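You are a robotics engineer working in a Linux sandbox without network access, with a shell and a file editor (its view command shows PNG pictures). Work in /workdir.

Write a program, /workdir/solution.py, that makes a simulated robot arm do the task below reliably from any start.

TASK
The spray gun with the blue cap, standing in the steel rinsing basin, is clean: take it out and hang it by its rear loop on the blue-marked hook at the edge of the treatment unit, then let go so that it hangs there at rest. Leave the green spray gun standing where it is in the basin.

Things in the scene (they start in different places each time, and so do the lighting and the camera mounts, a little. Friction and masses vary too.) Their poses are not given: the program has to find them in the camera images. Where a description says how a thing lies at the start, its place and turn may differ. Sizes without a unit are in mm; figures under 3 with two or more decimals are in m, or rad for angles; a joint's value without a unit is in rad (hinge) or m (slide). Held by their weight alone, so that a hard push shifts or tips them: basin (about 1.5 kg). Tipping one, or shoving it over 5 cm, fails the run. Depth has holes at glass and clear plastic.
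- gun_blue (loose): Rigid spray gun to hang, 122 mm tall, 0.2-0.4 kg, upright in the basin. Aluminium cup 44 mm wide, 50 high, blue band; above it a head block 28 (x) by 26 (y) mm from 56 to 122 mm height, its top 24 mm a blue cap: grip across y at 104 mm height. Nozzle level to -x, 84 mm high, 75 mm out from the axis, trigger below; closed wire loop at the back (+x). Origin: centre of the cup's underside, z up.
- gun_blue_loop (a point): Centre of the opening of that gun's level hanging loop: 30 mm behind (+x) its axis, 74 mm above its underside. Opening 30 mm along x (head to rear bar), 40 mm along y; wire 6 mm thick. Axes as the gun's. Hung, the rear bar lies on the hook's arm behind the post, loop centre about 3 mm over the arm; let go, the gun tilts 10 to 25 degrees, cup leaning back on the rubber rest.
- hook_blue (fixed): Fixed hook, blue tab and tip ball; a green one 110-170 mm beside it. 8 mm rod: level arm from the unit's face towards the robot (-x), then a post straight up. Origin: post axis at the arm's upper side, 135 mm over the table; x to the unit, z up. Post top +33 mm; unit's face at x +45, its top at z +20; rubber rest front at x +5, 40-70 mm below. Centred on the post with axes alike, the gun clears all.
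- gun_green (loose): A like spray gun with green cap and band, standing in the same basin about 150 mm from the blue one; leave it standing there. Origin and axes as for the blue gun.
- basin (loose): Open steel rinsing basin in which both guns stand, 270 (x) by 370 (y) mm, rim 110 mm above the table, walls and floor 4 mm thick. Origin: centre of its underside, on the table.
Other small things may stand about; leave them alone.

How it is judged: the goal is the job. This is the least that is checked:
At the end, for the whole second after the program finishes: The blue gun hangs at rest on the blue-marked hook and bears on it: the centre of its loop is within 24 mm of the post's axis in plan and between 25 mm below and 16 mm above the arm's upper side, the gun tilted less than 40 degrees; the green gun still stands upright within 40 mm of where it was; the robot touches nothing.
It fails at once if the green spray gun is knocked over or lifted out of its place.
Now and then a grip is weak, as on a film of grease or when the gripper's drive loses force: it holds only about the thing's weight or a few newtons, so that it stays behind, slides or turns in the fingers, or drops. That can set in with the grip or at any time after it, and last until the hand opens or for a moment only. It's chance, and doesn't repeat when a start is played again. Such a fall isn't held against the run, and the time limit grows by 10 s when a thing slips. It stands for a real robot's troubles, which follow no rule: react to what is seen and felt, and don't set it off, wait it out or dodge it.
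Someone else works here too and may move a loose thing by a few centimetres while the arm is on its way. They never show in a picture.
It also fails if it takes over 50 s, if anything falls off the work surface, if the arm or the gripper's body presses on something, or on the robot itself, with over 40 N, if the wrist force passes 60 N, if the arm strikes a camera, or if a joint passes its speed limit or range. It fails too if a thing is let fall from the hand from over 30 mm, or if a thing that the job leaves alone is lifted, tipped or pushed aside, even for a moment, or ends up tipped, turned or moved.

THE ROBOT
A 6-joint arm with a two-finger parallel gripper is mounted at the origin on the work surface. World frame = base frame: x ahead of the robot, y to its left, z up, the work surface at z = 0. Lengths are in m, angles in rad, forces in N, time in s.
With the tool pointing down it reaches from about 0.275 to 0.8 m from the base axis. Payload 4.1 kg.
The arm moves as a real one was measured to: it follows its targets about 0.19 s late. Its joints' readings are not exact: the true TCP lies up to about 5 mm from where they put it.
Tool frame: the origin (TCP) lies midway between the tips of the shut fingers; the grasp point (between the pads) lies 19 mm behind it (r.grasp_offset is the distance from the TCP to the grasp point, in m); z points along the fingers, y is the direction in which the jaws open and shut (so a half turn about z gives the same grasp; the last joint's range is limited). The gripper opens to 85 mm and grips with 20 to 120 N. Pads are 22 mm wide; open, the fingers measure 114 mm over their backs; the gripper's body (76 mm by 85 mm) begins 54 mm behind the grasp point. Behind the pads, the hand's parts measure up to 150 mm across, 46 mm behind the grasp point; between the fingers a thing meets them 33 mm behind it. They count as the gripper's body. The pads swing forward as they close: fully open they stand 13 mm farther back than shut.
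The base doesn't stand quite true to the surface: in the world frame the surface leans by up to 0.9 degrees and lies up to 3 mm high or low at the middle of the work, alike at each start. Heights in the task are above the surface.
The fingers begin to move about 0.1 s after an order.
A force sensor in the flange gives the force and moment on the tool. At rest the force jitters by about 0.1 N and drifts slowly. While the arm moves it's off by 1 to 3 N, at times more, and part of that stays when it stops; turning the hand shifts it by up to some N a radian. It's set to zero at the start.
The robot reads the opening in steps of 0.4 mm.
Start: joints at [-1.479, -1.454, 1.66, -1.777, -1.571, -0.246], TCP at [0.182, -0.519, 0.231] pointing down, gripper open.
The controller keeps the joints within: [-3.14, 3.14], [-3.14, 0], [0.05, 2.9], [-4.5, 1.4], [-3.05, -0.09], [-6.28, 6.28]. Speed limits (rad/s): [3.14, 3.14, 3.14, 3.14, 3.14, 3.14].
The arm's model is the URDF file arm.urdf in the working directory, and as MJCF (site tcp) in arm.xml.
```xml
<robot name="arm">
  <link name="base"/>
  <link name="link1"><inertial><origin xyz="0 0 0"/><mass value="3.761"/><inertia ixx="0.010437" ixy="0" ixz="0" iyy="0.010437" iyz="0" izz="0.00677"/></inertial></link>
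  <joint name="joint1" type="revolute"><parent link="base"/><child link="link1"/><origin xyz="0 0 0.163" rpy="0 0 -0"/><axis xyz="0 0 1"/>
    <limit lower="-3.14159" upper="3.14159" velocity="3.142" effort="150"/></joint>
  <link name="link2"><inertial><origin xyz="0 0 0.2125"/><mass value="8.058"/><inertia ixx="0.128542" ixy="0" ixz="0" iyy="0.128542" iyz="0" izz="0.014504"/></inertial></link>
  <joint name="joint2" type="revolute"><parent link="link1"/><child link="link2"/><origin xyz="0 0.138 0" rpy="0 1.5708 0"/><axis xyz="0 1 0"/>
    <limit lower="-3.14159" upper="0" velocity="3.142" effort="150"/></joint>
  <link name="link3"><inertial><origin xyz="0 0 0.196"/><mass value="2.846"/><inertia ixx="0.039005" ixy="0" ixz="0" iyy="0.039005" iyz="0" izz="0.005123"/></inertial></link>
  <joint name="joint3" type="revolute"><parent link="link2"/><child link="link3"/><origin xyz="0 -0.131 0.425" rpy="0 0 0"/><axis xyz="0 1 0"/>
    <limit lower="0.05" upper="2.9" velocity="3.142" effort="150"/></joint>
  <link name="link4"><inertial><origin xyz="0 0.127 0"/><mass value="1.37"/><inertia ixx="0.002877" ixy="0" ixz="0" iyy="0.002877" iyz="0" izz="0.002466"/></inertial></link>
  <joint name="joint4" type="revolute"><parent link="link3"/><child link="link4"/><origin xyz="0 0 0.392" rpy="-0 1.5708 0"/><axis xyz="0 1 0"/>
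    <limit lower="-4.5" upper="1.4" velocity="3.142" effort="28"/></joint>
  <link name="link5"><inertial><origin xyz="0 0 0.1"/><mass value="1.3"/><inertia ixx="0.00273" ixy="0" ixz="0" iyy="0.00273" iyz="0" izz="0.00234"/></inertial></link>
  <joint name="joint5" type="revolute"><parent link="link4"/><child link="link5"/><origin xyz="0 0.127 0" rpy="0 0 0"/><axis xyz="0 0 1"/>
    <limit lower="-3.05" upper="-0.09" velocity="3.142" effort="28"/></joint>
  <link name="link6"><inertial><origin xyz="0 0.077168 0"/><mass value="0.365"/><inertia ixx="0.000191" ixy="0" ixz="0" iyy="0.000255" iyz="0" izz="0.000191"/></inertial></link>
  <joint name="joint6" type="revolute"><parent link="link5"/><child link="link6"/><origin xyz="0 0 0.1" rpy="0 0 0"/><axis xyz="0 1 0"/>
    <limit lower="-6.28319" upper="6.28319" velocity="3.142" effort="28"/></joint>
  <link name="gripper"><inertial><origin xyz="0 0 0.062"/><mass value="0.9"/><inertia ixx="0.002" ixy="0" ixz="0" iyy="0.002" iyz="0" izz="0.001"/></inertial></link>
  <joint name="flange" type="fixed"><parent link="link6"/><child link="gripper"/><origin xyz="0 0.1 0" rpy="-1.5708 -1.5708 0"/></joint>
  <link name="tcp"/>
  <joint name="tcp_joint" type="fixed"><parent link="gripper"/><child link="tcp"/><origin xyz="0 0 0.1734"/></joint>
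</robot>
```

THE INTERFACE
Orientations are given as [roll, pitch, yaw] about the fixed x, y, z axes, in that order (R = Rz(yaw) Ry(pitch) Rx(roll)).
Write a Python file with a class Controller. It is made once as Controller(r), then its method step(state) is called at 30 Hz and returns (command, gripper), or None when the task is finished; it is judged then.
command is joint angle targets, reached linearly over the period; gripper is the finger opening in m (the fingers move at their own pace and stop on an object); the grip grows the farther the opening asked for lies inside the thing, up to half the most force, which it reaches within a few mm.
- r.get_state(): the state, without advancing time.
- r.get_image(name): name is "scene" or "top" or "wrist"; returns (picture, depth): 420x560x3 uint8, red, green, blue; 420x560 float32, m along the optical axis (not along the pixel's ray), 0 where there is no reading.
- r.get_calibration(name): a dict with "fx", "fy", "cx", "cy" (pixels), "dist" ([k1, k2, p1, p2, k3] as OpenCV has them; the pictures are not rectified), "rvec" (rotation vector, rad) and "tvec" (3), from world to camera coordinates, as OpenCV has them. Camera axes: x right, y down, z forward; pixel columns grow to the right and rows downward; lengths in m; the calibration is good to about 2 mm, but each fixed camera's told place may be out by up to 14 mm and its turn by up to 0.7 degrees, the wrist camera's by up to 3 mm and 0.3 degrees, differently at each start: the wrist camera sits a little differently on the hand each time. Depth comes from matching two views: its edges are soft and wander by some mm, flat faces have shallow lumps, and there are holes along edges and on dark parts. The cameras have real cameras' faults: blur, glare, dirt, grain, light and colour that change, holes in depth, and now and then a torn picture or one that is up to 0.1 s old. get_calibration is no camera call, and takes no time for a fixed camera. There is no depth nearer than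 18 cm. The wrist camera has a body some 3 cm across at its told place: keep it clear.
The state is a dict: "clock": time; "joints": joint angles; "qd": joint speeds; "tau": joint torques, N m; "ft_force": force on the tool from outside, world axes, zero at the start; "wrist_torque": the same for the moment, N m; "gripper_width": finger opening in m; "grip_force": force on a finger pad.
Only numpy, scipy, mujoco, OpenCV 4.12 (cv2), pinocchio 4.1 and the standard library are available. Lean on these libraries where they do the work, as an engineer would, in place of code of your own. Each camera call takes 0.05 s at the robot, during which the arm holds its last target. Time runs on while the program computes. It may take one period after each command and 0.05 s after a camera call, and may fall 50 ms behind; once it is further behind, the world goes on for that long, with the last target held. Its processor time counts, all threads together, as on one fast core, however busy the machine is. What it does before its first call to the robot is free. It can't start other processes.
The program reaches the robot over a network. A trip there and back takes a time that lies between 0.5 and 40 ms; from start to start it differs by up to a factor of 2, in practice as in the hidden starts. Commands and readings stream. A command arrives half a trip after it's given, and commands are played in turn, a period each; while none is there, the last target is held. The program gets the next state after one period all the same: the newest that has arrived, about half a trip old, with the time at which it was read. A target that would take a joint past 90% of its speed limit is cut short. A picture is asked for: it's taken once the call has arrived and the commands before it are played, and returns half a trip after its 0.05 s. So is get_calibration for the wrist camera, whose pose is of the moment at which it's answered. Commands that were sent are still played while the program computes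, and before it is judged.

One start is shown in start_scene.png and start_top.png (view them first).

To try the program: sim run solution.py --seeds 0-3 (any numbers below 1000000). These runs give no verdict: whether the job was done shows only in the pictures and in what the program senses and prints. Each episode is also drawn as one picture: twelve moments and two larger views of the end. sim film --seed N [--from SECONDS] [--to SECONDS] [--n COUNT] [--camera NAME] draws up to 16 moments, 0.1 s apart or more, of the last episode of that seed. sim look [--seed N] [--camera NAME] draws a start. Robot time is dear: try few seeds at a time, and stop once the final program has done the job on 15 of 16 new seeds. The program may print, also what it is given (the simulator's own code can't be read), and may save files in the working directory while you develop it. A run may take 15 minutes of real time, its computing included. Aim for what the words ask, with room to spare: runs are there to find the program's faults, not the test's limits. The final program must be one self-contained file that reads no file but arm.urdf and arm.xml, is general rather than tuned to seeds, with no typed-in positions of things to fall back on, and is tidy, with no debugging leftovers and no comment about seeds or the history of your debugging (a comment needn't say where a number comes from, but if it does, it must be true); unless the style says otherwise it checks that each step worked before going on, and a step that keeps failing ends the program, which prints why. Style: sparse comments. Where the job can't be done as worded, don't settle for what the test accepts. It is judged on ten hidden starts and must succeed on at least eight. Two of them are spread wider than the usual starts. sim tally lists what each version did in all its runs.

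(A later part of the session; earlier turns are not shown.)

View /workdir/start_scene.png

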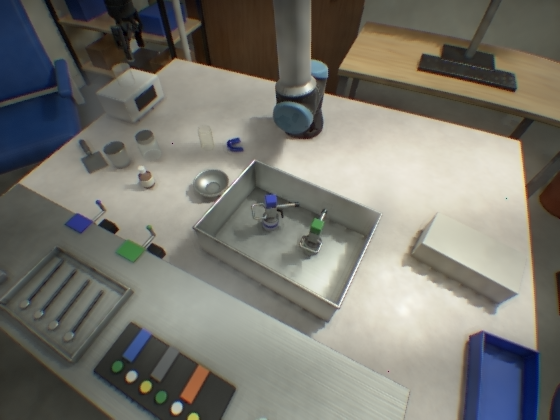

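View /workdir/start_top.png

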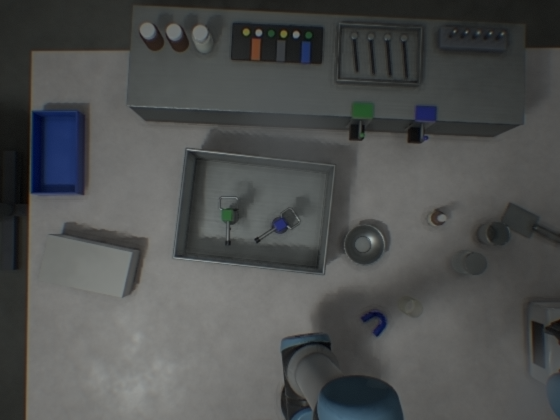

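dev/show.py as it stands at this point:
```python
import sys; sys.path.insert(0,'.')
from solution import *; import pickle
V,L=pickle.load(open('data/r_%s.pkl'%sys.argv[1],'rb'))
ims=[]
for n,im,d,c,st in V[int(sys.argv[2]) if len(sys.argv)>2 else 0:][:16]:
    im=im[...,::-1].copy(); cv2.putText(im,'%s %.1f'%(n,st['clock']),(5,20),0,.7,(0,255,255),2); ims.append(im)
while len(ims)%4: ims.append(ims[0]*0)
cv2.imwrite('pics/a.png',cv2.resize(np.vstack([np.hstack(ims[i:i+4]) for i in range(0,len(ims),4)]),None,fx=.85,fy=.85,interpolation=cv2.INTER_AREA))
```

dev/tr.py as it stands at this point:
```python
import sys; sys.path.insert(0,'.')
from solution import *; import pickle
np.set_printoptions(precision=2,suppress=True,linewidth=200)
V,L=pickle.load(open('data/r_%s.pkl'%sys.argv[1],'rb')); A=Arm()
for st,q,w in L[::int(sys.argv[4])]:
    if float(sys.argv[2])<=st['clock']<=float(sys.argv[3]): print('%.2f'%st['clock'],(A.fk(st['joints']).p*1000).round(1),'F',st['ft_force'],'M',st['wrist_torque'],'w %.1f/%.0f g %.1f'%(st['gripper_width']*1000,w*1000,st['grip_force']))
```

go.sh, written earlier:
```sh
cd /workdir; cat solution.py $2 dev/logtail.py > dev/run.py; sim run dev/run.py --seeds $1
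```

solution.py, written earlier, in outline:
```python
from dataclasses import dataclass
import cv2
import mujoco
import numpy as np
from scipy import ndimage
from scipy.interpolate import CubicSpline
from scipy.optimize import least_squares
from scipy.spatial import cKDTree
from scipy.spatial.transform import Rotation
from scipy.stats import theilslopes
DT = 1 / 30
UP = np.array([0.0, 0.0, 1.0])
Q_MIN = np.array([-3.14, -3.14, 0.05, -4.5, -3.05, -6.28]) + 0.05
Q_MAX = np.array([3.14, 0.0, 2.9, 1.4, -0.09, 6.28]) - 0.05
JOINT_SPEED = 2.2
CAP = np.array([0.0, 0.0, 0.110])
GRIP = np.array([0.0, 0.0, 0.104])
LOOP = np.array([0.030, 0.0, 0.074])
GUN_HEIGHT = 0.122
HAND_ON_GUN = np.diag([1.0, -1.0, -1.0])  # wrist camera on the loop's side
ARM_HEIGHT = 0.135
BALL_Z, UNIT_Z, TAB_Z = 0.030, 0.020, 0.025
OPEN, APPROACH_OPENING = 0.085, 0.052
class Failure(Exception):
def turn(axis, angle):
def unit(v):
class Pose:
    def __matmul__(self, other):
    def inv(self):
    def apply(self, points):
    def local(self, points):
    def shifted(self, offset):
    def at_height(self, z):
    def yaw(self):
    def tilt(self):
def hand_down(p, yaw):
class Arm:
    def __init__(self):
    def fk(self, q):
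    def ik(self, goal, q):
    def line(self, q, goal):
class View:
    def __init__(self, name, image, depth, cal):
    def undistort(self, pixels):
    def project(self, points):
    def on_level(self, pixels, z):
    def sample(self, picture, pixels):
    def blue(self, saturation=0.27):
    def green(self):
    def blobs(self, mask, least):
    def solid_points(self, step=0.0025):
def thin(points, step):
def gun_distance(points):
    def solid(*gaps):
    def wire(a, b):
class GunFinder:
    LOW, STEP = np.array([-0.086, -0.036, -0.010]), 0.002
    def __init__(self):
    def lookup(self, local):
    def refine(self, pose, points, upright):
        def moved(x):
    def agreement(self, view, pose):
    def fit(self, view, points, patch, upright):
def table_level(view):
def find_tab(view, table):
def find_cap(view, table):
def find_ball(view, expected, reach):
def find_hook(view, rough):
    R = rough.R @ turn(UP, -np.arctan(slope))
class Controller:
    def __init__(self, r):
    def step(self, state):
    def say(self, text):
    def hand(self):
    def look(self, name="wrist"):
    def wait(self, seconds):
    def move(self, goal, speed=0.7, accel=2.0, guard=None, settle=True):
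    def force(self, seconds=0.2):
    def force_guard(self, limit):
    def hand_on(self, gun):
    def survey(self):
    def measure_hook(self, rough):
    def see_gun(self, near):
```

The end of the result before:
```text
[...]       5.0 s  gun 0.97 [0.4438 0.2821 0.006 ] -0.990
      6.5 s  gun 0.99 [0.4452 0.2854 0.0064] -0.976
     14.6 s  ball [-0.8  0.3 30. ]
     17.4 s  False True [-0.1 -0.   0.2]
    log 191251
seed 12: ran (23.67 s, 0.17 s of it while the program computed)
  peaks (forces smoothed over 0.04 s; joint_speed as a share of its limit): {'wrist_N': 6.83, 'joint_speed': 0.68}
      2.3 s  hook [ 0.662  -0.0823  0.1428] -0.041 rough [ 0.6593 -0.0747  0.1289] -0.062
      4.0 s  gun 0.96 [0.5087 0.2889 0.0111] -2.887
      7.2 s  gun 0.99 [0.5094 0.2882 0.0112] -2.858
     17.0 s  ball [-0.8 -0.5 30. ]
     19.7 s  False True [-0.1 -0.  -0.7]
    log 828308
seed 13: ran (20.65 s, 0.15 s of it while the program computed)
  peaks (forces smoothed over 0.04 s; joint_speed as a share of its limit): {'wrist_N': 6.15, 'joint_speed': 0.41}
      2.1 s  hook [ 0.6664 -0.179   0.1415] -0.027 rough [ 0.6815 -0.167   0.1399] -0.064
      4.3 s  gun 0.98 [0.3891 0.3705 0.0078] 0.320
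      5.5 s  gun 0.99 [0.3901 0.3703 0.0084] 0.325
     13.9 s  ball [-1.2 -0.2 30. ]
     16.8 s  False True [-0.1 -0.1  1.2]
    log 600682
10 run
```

```bash
cd /workdir; python dev/show.py 992234 1; python dev/tr.py 992234 7.4 17 4
```

View /workdir/pics/a.png

```text
7.62 [571.2 309.6  96.5] F [-0.7   0.89  0.88] M [ 0.04  0.   -0.  ] w 51.9/0 g 0.0
7.75 [571.2 309.6  96.5] F [-0.35  0.94  0.9 ] M [ 0.04 -0.    0.01] w 33.8/0 g 0.0
7.88 [571.3 309.7  96.7] F [-0.04  1.17  2.31] M [ 0.2  -0.19  0.01] w 25.2/0 g 60.5
8.02 [571.3 309.6  96.7] F [0.02 1.28 2.27] M [ 0.19 -0.19  0.01] w 25.2/0 g 60.5
8.15 [571.3 309.6  96.7] F [0.07 1.25 1.99] M [ 0.19 -0.17  0.02] w 25.2/0 g 60.5
8.40 [571.3 309.6  96.7] F [0.22 1.08 1.82] M [ 0.22 -0.23  0.01] w 25.2/0 g 60.5
8.53 [570.9 309.5  98.9] F [-0.35  0.17 -2.17] M [ 0.02 -0.    0.01] w 25.2/0 g 60.0
8.67 [571.1 309.6 106.7] F [-0.63  0.43 -1.75] M [ 0.05  0.02 -0.  ] w 25.2/0 g 60.0
8.80 [571.1 309.6 110.1] F [-0.48  0.74 -2.63] M [0.05 0.   0.01] w 25.2/0 g 60.0
8.93 [571.1 309.5 111. ] F [-0.22  0.75 -2.87] M [0.05 0.01 0.02] w 25.2/0 g 60.0
9.18 [571.1 309.5 111.2] F [-0.21  1.18 -3.13] M [ 0.07 -0.    0.  ] w 25.2/0 g 60.0
9.32 [571.  309.5 111.4] F [-0.57  1.   -3.5 ] M [0.06 0.01 0.01] w 25.2/0 g 60.0
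9.45 [570.9 309.5 115.7] F [-1.61  0.7  -3.15] M [0.04 0.02 0.01] w 25.2/0 g 60.0
9.58 [571.  309.5 133.2] F [ 0.07  1.82 -3.93] M [ 0.07 -0.01  0.  ] w 25.2/0 g 60.0
9.72 [571.6 309.7 164.6] F [-0.65  0.31 -3.39] M [ 0.05  0.01 -0.01] w 25.2/0 g 60.0
9.85 [572.  309.8 199.9] F [ 0.35  0.69 -1.48] M [ 0.03 -0.    0.  ] w 25.2/0 g 60.0
9.98 [571.8 309.8 225.9] F [-0.25  0.87 -1.59] M [0.04 0.02 0.  ] w 25.2/0 g 60.0
10.12 [571.4 309.7 237.1] F [-0.74  1.01 -2.36] M [0.06 0.03 0.01] w 25.2/0 g 60.0
10.25 [571.2 309.6 240.2] F [-0.8   1.02 -3.24] M [0.05 0.03 0.02] w 25.2/0 g 60.0
10.38 [571.1 309.6 241. ] F [-0.76  0.48 -2.98] M [0.05 0.03 0.02] w 25.2/0 g 60.0
10.63 [571.1 309.5 241.2] F [-0.75  0.77 -2.88] M [0.05 0.02 0.01] w 25.2/0 g 60.0
10.77 [571.1 309.2 241.2] F [-0.63  1.09 -2.74] M [0.1  0.03 0.02] w 25.2/0 g 60.0
10.90 [571.2 304.8 241.2] F [-0.23  2.44 -1.81] M [ 0.22 -0.02  0.01] w 25.2/0 g 60.0
11.03 [571.9 288.3 241.2] F [ 0.12  2.84 -1.9 ] M [0.3  0.02 0.01] w 25.2/0 g 60.0
11.17 [573.6 254.1 241.3] F [-1.65  2.93 -2.49] M [0.3  0.01 0.  ] w 25.2/0 g 60.0
11.30 [576.2 201.5 241.5] F [-1.81  2.6  -2.12] M [ 0.26 -0.    0.02] w 25.2/0 g 60.0
11.43 [579.4 134.4 241.5] F [-0.04  3.08 -1.88] M [ 0.45 -0.16  0.03] w 25.2/0 g 60.0
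11.57 [582.5  59.6 241.5] F [-2.24  0.72 -2.77] M [0.05 0.   0.02] w 25.9/0 g 14.4
11.70 [585.  -14.6 241.4] F [-2.48  1.29 -1.3 ] M [-0.05  0.02  0.02] w 25.2/0 g 66.5
11.83 [586.6 -80.5 241.3] F [-2.32 -0.69 -3.66] M [-0.16  0.04  0.05] w 25.2/0 g 66.7
11.97 [ 587.3 -131.4  241.3] F [-0.95  1.25 -1.83] M [-0.18  0.01  0.03] w 25.2/0 g 66.7
12.10 [ 587.5 -163.8  241.2] F [-2.16  0.64 -2.51] M [-0.18  0.03  0.04] w 25.2/0 g 66.7
12.23 [ 587.5 -179.   241.2] F [-1.81  1.19 -2.09] M [-0.09  0.04  0.03] w 25.2/0 g 66.7
12.37 [ 587.5 -183.7  241.2] F [-3.41  1.75 -1.77] M [0.03 0.06 0.05] w 25.2/0 g 66.7
12.50 [ 587.5 -185.   241.2] F [-3.83  1.72 -1.69] M [0.05 0.06 0.05] w 25.2/0 g 66.7
12.63 [ 587.5 -185.3  241.3] F [-3.28  2.15 -1.97] M [0.06 0.05 0.07] w 25.2/0 g 66.7
12.88 [ 587.5 -185.4  241.2] F [-3.22  2.42 -1.45] M [0.08 0.05 0.05] w 25.2/0 g 66.7
13.02 [ 589.3 -185.5  239.5] F [-3.57  1.88 -0.96] M [0.06 0.15 0.05] w 25.2/0 g 66.7
13.15 [ 597.1 -185.8  230.5] F [-3.98  1.91 -1.32] M [0.06 0.14 0.05] w 25.2/0 g 66.7
13.28 [ 609.2 -186.1  216.1] F [-1.72  1.29 -1.49] M [ 0.05 -0.02  0.03] w 25.2/0 g 66.7
13.42 [ 617.9 -186.3  205.3] F [-2.42  1.18 -2.37] M [ 0.06 -0.04  0.04] w 25.2/0 g 66.7
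13.55 [ 621.2 -186.3  201.5] F [-2.85  1.06 -1.99] M [0.05 0.01 0.04] w 25.2/0 g 66.7
13.68 [ 622.1 -186.3  200.5] F [-3.15  1.24 -1.7 ] M [0.06 0.04 0.04] w 25.2/0 g 66.7
13.82 [ 622.4 -186.4  200.3] F [-3.08  1.17 -1.44] M [0.05 0.04 0.04] w 25.2/0 g 66.7
14.07 [ 622.4 -186.4  200.2] F [-3.2   1.39 -1.61] M [0.05 0.07 0.03] w 25.2/0 g 66.7
14.20 [ 622.5 -186.4  200. ] F [-3.51  1.02 -1.45] M [0.06 0.07 0.04] w 25.2/0 g 66.7
14.33 [ 622.5 -186.4  198.6] F [-3.31  0.88 -1.14] M [0.05 0.05 0.03] w 25.2/0 g 66.7
14.47 [ 622.5 -186.4  195.1] F [-2.98  1.09 -1.74] M [0.05 0.06 0.03] w 25.2/0 g 66.7
14.60 [ 622.5 -186.4  189.5] F [-3.5   1.83 -2.54] M [0.04 0.06 0.04] w 25.2/0 g 66.7
14.73 [ 622.5 -186.4  182.3] F [-3.34  1.15 -1.79] M [0.05 0.05 0.04] w 25.2/0 g 66.7
14.87 [ 622.5 -186.4  175. ] F [-2.66  1.   -0.86] M [0.04 0.05 0.03] w 25.2/0 g 66.7
15.00 [ 622.4 -186.4  168.6] F [-3.25  1.32 -2.09] M [0.04 0.04 0.03] w 25.2/0 g 66.7
15.13 [ 622.4 -186.3  164.3] F [-2.56  1.33 -1.72] M [0.04 0.04 0.03] w 25.2/0 g 66.7
15.27 [ 622.4 -186.3  162.1] F [-2.87  1.02 -2.03] M [0.05 0.03 0.03] w 25.2/0 g 66.7
15.40 [ 622.5 -186.4  161.5] F [-3.38  1.17 -0.38] M [0.06 0.08 0.03] w 25.2/0 g 66.8
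15.53 [ 622.5 -186.4  161.5] F [-3.6   1.21 -0.01] M [0.06 0.1  0.04] w 25.2/0 g 66.8
15.67 [ 622.5 -186.4  161.5] F [-3.53  1.07  0.21] M [0.06 0.09 0.06] w 25.2/0 g 66.8
15.80 [ 622.5 -186.4  161.4] F [-3.76  1.28  0.41] M [0.08 0.11 0.05] w 25.2/0 g 66.8
15.93 [ 622.6 -186.4  161.3] F [-4.18  1.41  2.34] M [0.1  0.14 0.06] w 25.2/0 g 67.0
16.07 [ 622.7 -186.5  161. ] F [-4.66  1.16  5.47] M [0.09 0.12 0.05] w 25.2/0 g 67.5
16.20 [ 622.7 -186.5  161.2] F [-2.81  0.97  1.84] M [-0.02 -0.2   0.04] w 25.2/0 g 67.4
16.33 [ 622.7 -186.5  161.3] F [-2.69  1.11  0.81] M [-0.02 -0.24  0.03] w 25.2/0 g 67.3
16.58 [ 622.7 -186.5  161.3] F [-2.8   1.07  0.88] M [-0.02 -0.2   0.03] w 25.2/60 g 67.3
16.72 [ 622.6 -186.4  161.2] F [-3.11  1.18  0.29] M [0.04 0.06 0.04] w 38.4/60 g 0.0
16.85 [ 622.6 -186.4  161.2] F [-3.06  1.03  0.36] M [0.05 0.07 0.04] w 58.3/60 g 0.0
16.98 [ 622.6 -186.4  161.2] F [-2.91  1.13  0.37] M [0.05 0.06 0.04] w 60.2/60 g 0.0
```

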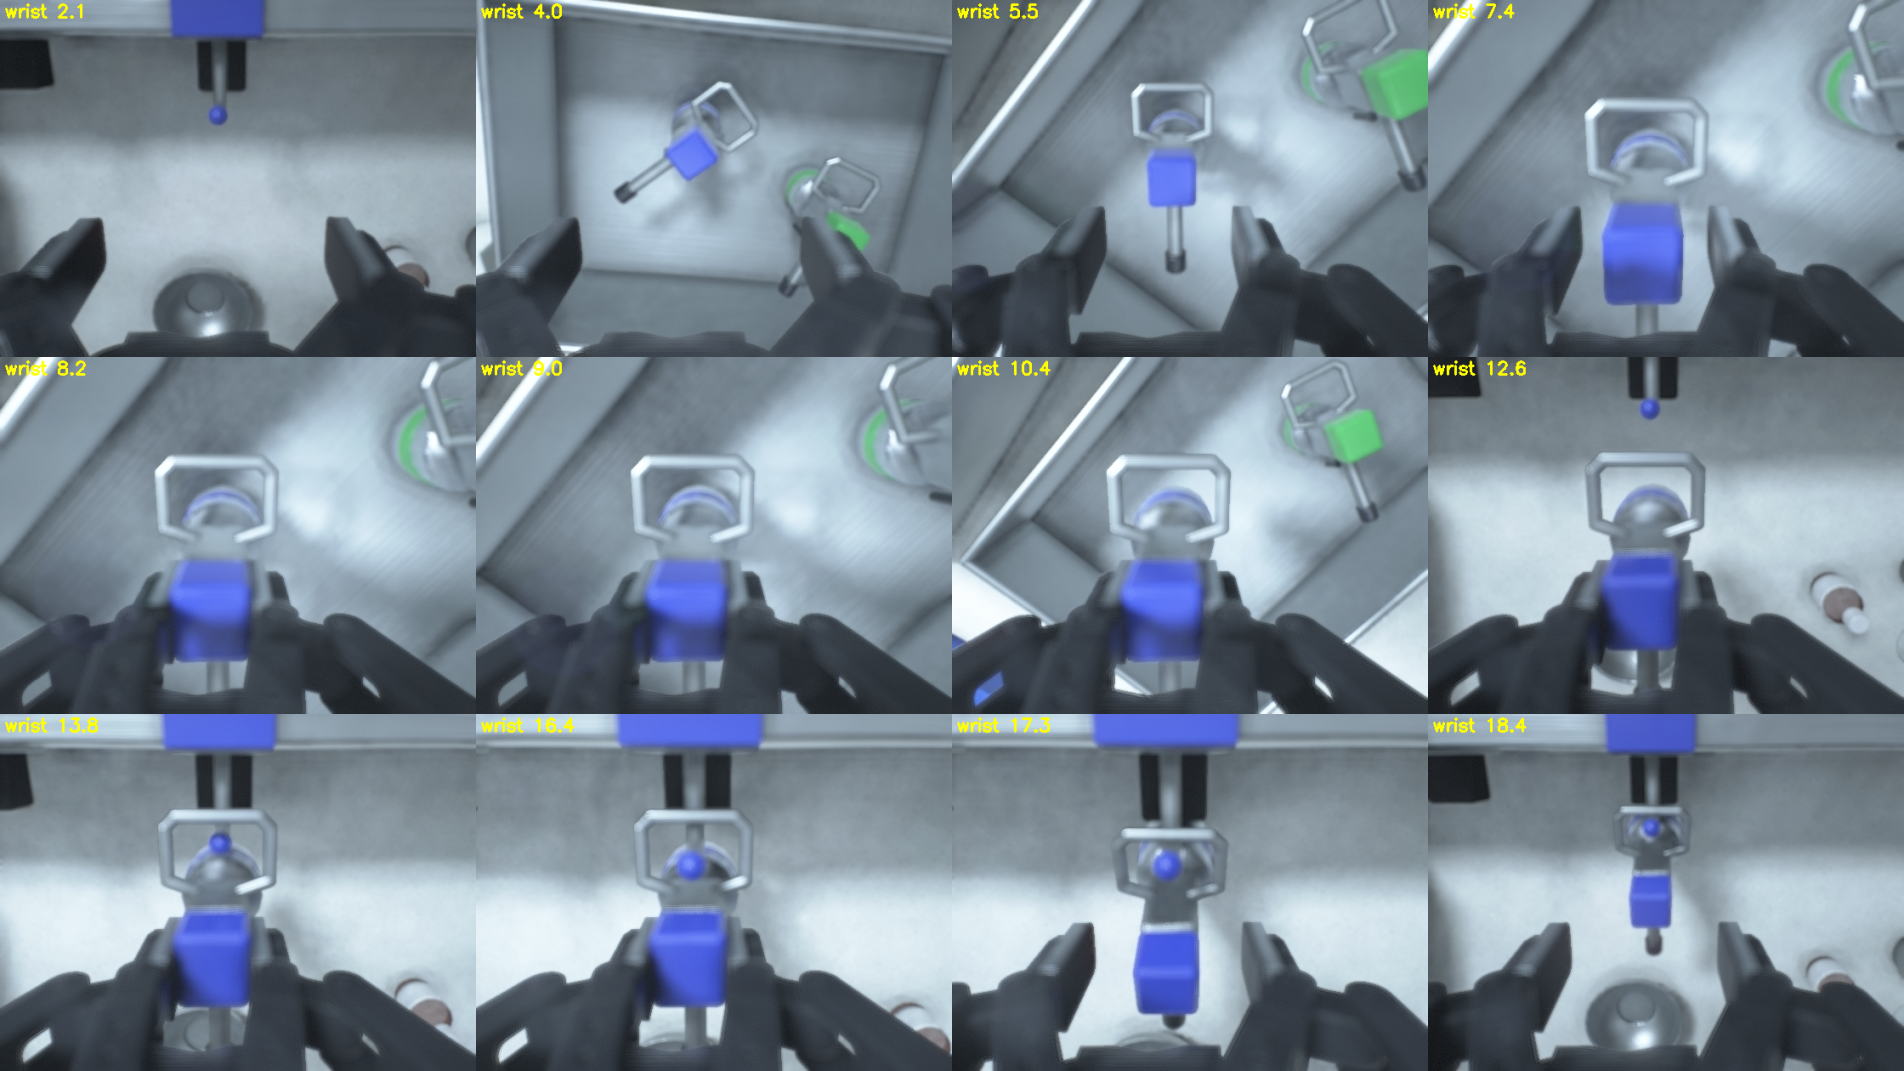

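```bash
cd /workdir; cat > dev/f.py <<'E'
import sys; sys.path.insert(0,'.')
from solution import *; import pickle,glob
ims=[]
for f in sorted(glob.glob('data/r_*')):
    try: V,L=pickle.load(open(f,'rb'))
    except Exception: continue
    g=np.array([l[0]['grip_force'] for l in L]); w=np.array([l[2] for l in L]); k=np.nonzero(w==0)[0][14:]
    print(f,g[k].min().round(1),len(V))
    for i in (-7,-5):
        v=View(*V[i][:4]); h=cv2.applyColorMap(np.clip((v.depth-.17)/.08*255,0,255).astype(np.uint8),cv2.COLORMAP_TURBO); h[v.depth==0]=0
        s=cv2.cvtColor((v.saturation*255*v.blue(0)).astype(np.uint8),cv2.COLOR_GRAY2BGR)
        ims.append(np.vstack([v.image[100:400,180:340,::-1],h[100:250,180:340],s[100:400,180:340]]))
cv2.imwrite('pics/a.png',np.vstack([np.hstack(ims[:12]),np.hstack(ims[12:24])]))
E
python dev/f.py
cat > dev/drop0.py <<'E'

_B=Controller
class Controller(_B):
    def run(s):
        g=super().run(); y=np.random.default_rng().uniform(-.05,.2)
        for _ in g:
            yield
            if s.opening==0 and s.hand.p[2]>.23 and s.hand.p[1]<y: break
        s.say(f'drop {s.hand.p}'); s.opening=.05; p=s.hand.p
        for i in range(6): next(g); yield
        s.opening=OPEN
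        yield from s.move(hand_down([p[0]-.02,p[1]-.05,.30],0)); yield from s.wait(.5)
        s.look(); s.look('top'); s.look('scene')
E
sh dev/go.sh 20-25 dev/drop0.py | grep -v -e drawn -e printed
```

View /workdir/pics/a.png

```text
data/r_191251.pkl 58.8 15
data/r_215012809.pkl 58.9 13
data/r_215012825.pkl 59.2 15
data/r_215012857.pkl 59.0 13
data/r_312282.pkl 58.9 13
data/r_426839.pkl 58.9 13
data/r_466868.pkl 58.9 15
data/r_600682.pkl 58.9 13
data/r_673544.pkl 58.9 15
data/r_679104.pkl 58.8 13
data/r_806837.pkl 58.9 13
data/r_828308.pkl 59.2 13
data/r_992234.pkl 12.5 13
seed 20: ran (16.96 s, 0.16 s of it while the program computed)
  peaks (forces smoothed over 0.04 s; joint_speed as a share of its limit): {'wrist_N': 4.37, 'joint_speed': 0.68}
      2.1 s  hook [ 0.6364 -0.1065  0.1412] 0.017 rough [ 0.6348 -0.1172  0.1505] 0.009
      3.9 s  gun 0.98 [0.4827 0.3039 0.0102] -2.421
      6.7 s  gun 0.98 [0.486  0.3048 0.0101] -2.391
     13.7 s  drop [ 0.55121106 -0.02062324  0.24020974]
    log 557470
seed 21: ran (14.8 s, 0.33 s of it while the program computed)
  peaks (forces smoothed over 0.04 s; joint_speed as a share of its limit): {'wrist_N': 3.94, 'joint_speed': 0.62}
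      2.3 s  hook [ 0.6682 -0.0613  0.1431] -0.051 rough [ 0.677  -0.0512  0.1441] -0.089
      3.8 s  gun 0.96 [0.4436 0.0451 0.0086] -1.291
      5.5 s  gun 0.98 [0.4428 0.0451 0.0083] -1.276
     11.3 s  drop [0.50351345 0.00586032 0.23908014]
    log 746970
seed 22: ran (16.88 s, 0.17 s of it while the program computed)
  peaks (forces smoothed over 0.04 s; joint_speed as a share of its limit): {'wrist_N': 3.53, 'joint_speed': 0.68}
      2.2 s  hook [ 0.6579 -0.1058  0.1392] 0.041 rough [ 0.6531 -0.1138  0.1409] 0.037
      3.8 s  gun 0.94 [0.4419 0.1563 0.0056] 2.749
      6.8 s  gun 0.99 [0.4467 0.1559 0.0056] 2.770
     13.6 s  drop [ 0.55903529 -0.05112183  0.23587775]
    log 860692
seed 23: ran (16.27 s, 0.22 s of it while the program computed)
  peaks (forces smoothed over 0.04 s; joint_speed as a share of its limit): {'wrist_N': 4.34, 'joint_speed': 0.59}
      3.3 s  hook [ 0.6542 -0.2136  0.1421] -0.051 rough [ 0.6478 -0.2187  0.1333] 0.061
      5.4 s  gun 0.99 [0.522  0.3445 0.0111] 0.850
      6.8 s  gun 0.99 [0.5247 0.3432 0.0114] 0.849
     12.7 s  drop [0.55374038 0.10932086 0.24163176]
    log 203602
seed 24: ran (17.04 s, 0.2 s of it while the program computed)
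  peaks (forces smoothed over 0.04 s; joint_speed as a share of its limit): {'wrist_N': 4.08, 'joint_speed': 0.66}
      3.1 s  hook [ 0.6447 -0.2545  0.1395] 0.019 rough [ 0.632  -0.2406  0.1278] 0.011
      5.1 s  gun 0.98 [0.4434 0.2431 0.0074] 1.855
      7.4 s  gun 0.98 [0.4404 0.2422 0.0073] 1.838
     13.5 s  drop [ 0.52010755 -0.03521162  0.23781359]
    log 226772
seed 25: ran (16.87 s, 0.23 s of it while the program computed)
  peaks (forces smoothed over 0.04 s; joint_speed as a share of its limit): {'wrist_N': 4.87, 'joint_speed': 0.67}
      3.3 s  hook [ 0.6801 -0.1397  0.1419] 0.056 rough [ 0.6705 -0.1447  0.1275] 0.084
      4.7 s  gun 0.97 [0.5374 0.0872 0.0094] -2.341
      7.5 s  gun 0.99 [0.543  0.0853 0.0089] -2.300
     12.0 s  drop [0.5434264  0.08524921 0.23121644]
    log 320545
6 run
```

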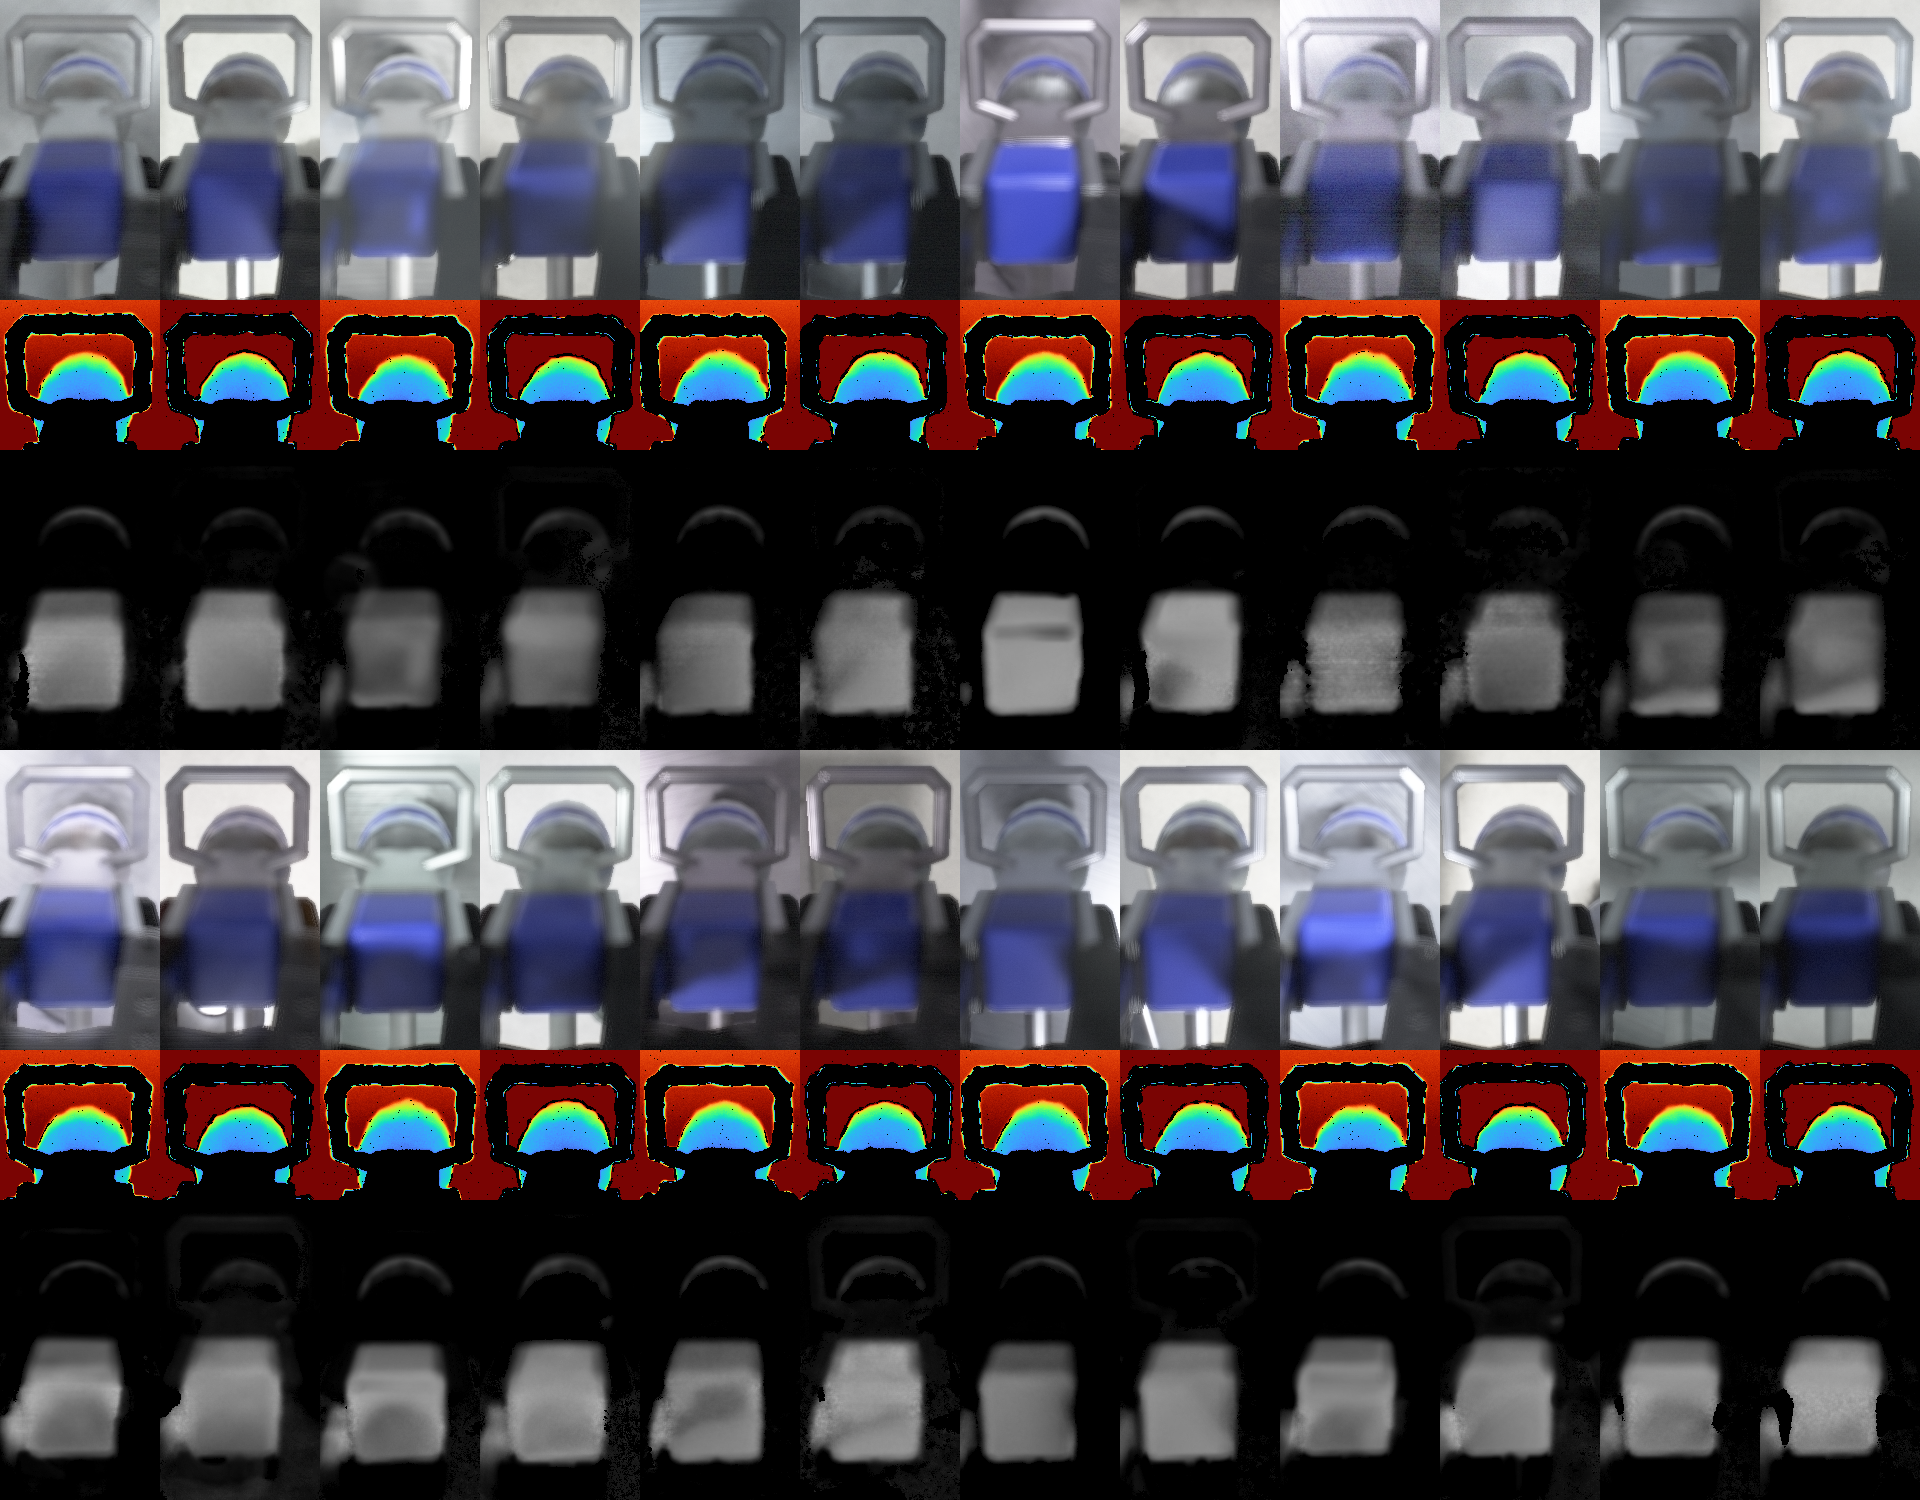

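```bash
cd /workdir; cat > dev/g.py <<'E'
import sys; sys.path.insert(0,'.')
from solution import *; import pickle,glob
ims=[]
for i in '557470 746970 860692 203602 226772 320545'.split():
    V,L=pickle.load(open('data/r_%s.pkl'%i,'rb'))
    ims.append(np.vstack([V[-3][1],V[-1][1]])[...,::-1])
cv2.imwrite('pics/a.png',np.vstack([np.hstack(ims[:3]),np.hstack(ims[3:])]))
E
python dev/g.py
```

View /workdir/pics/a.png

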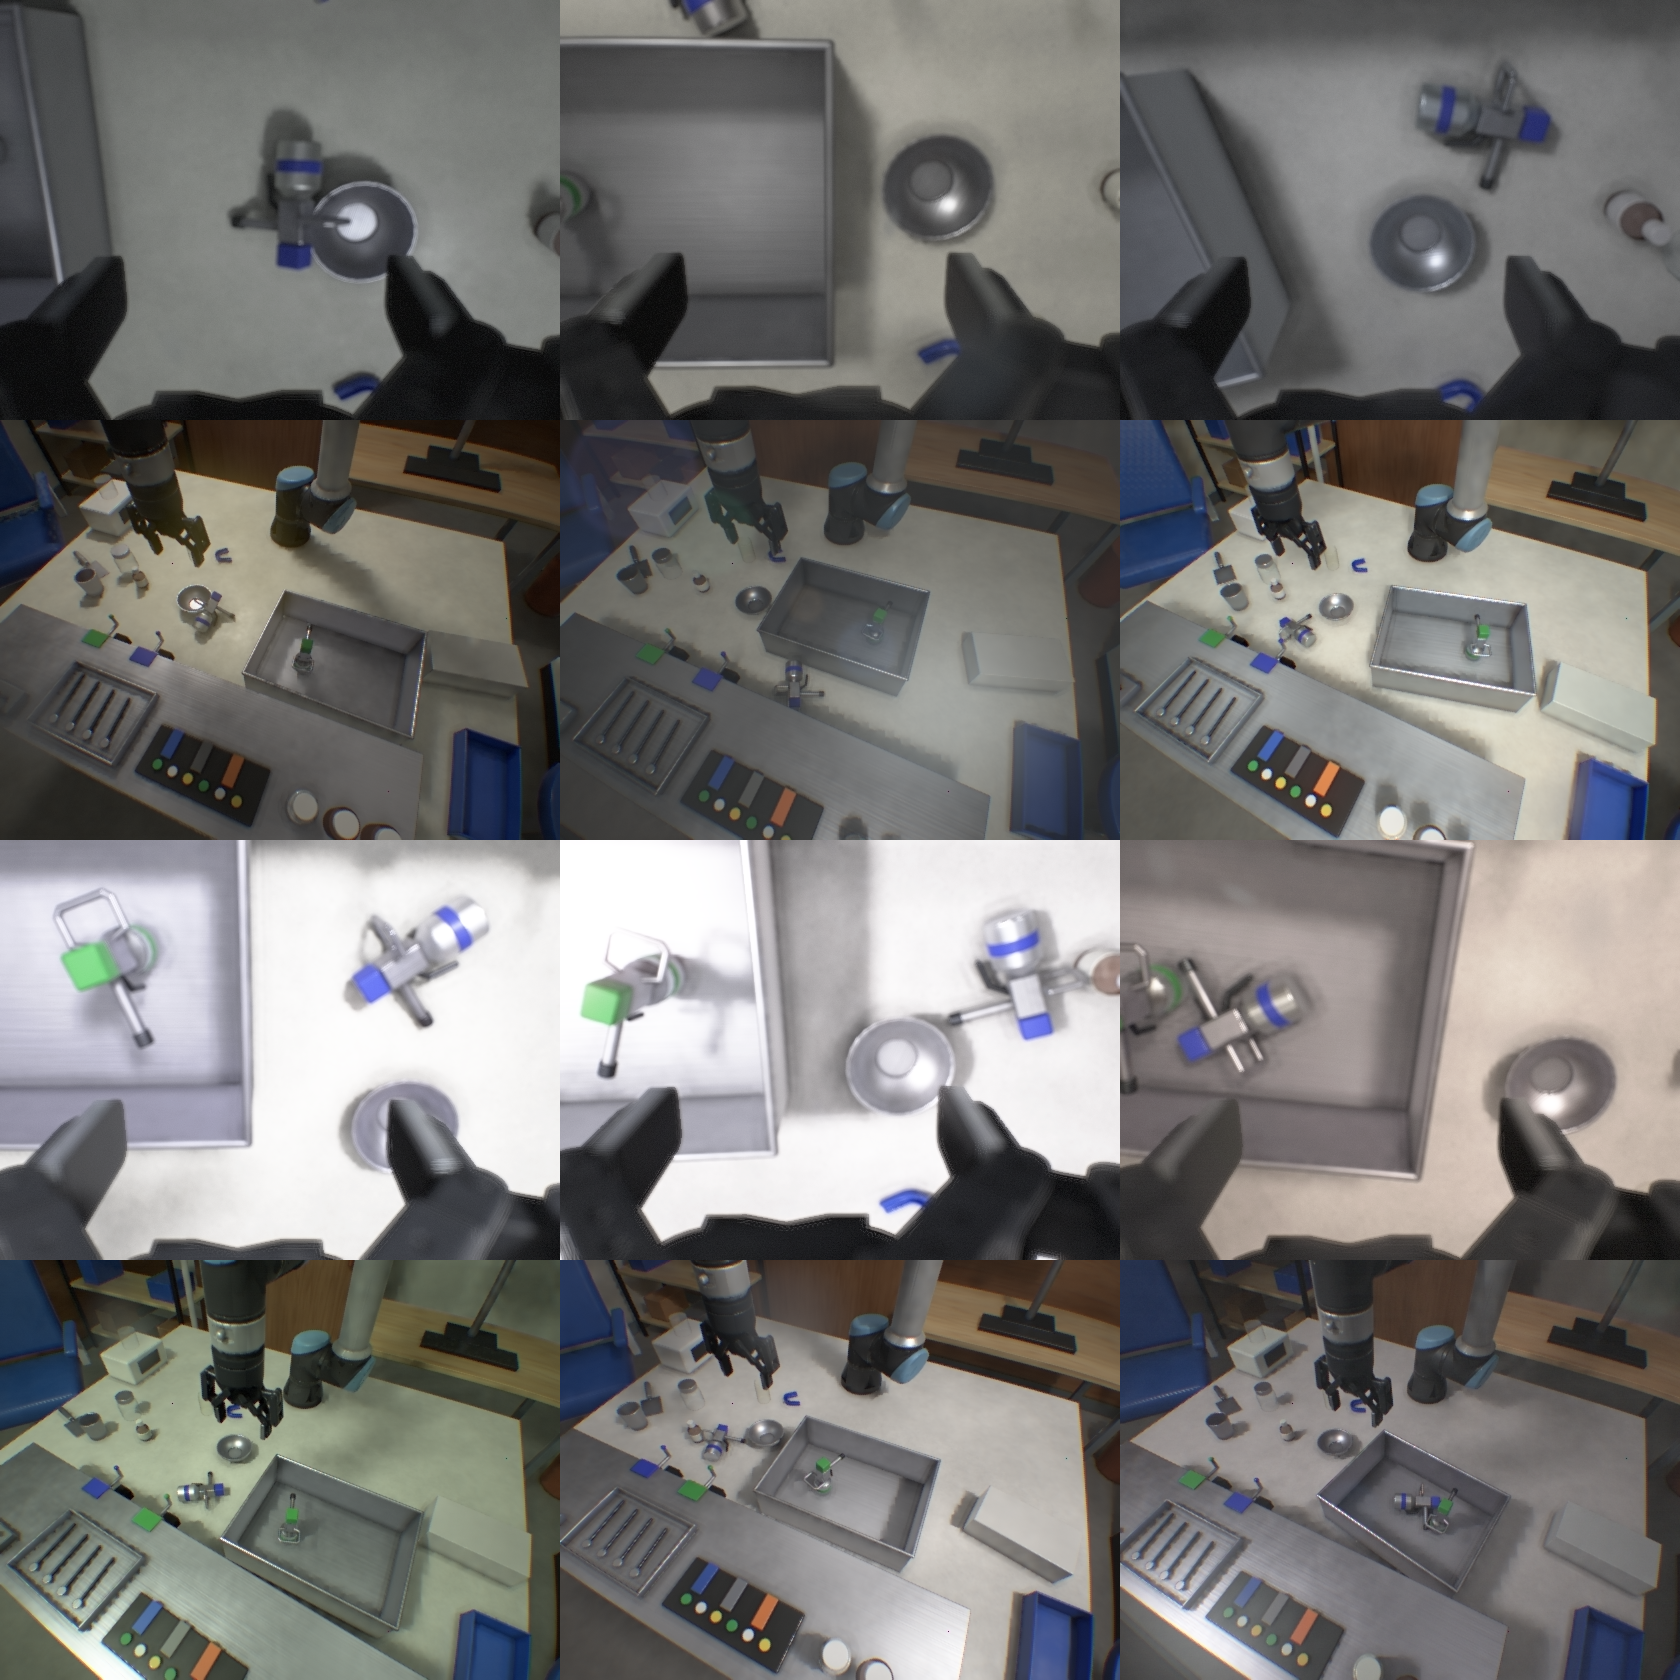

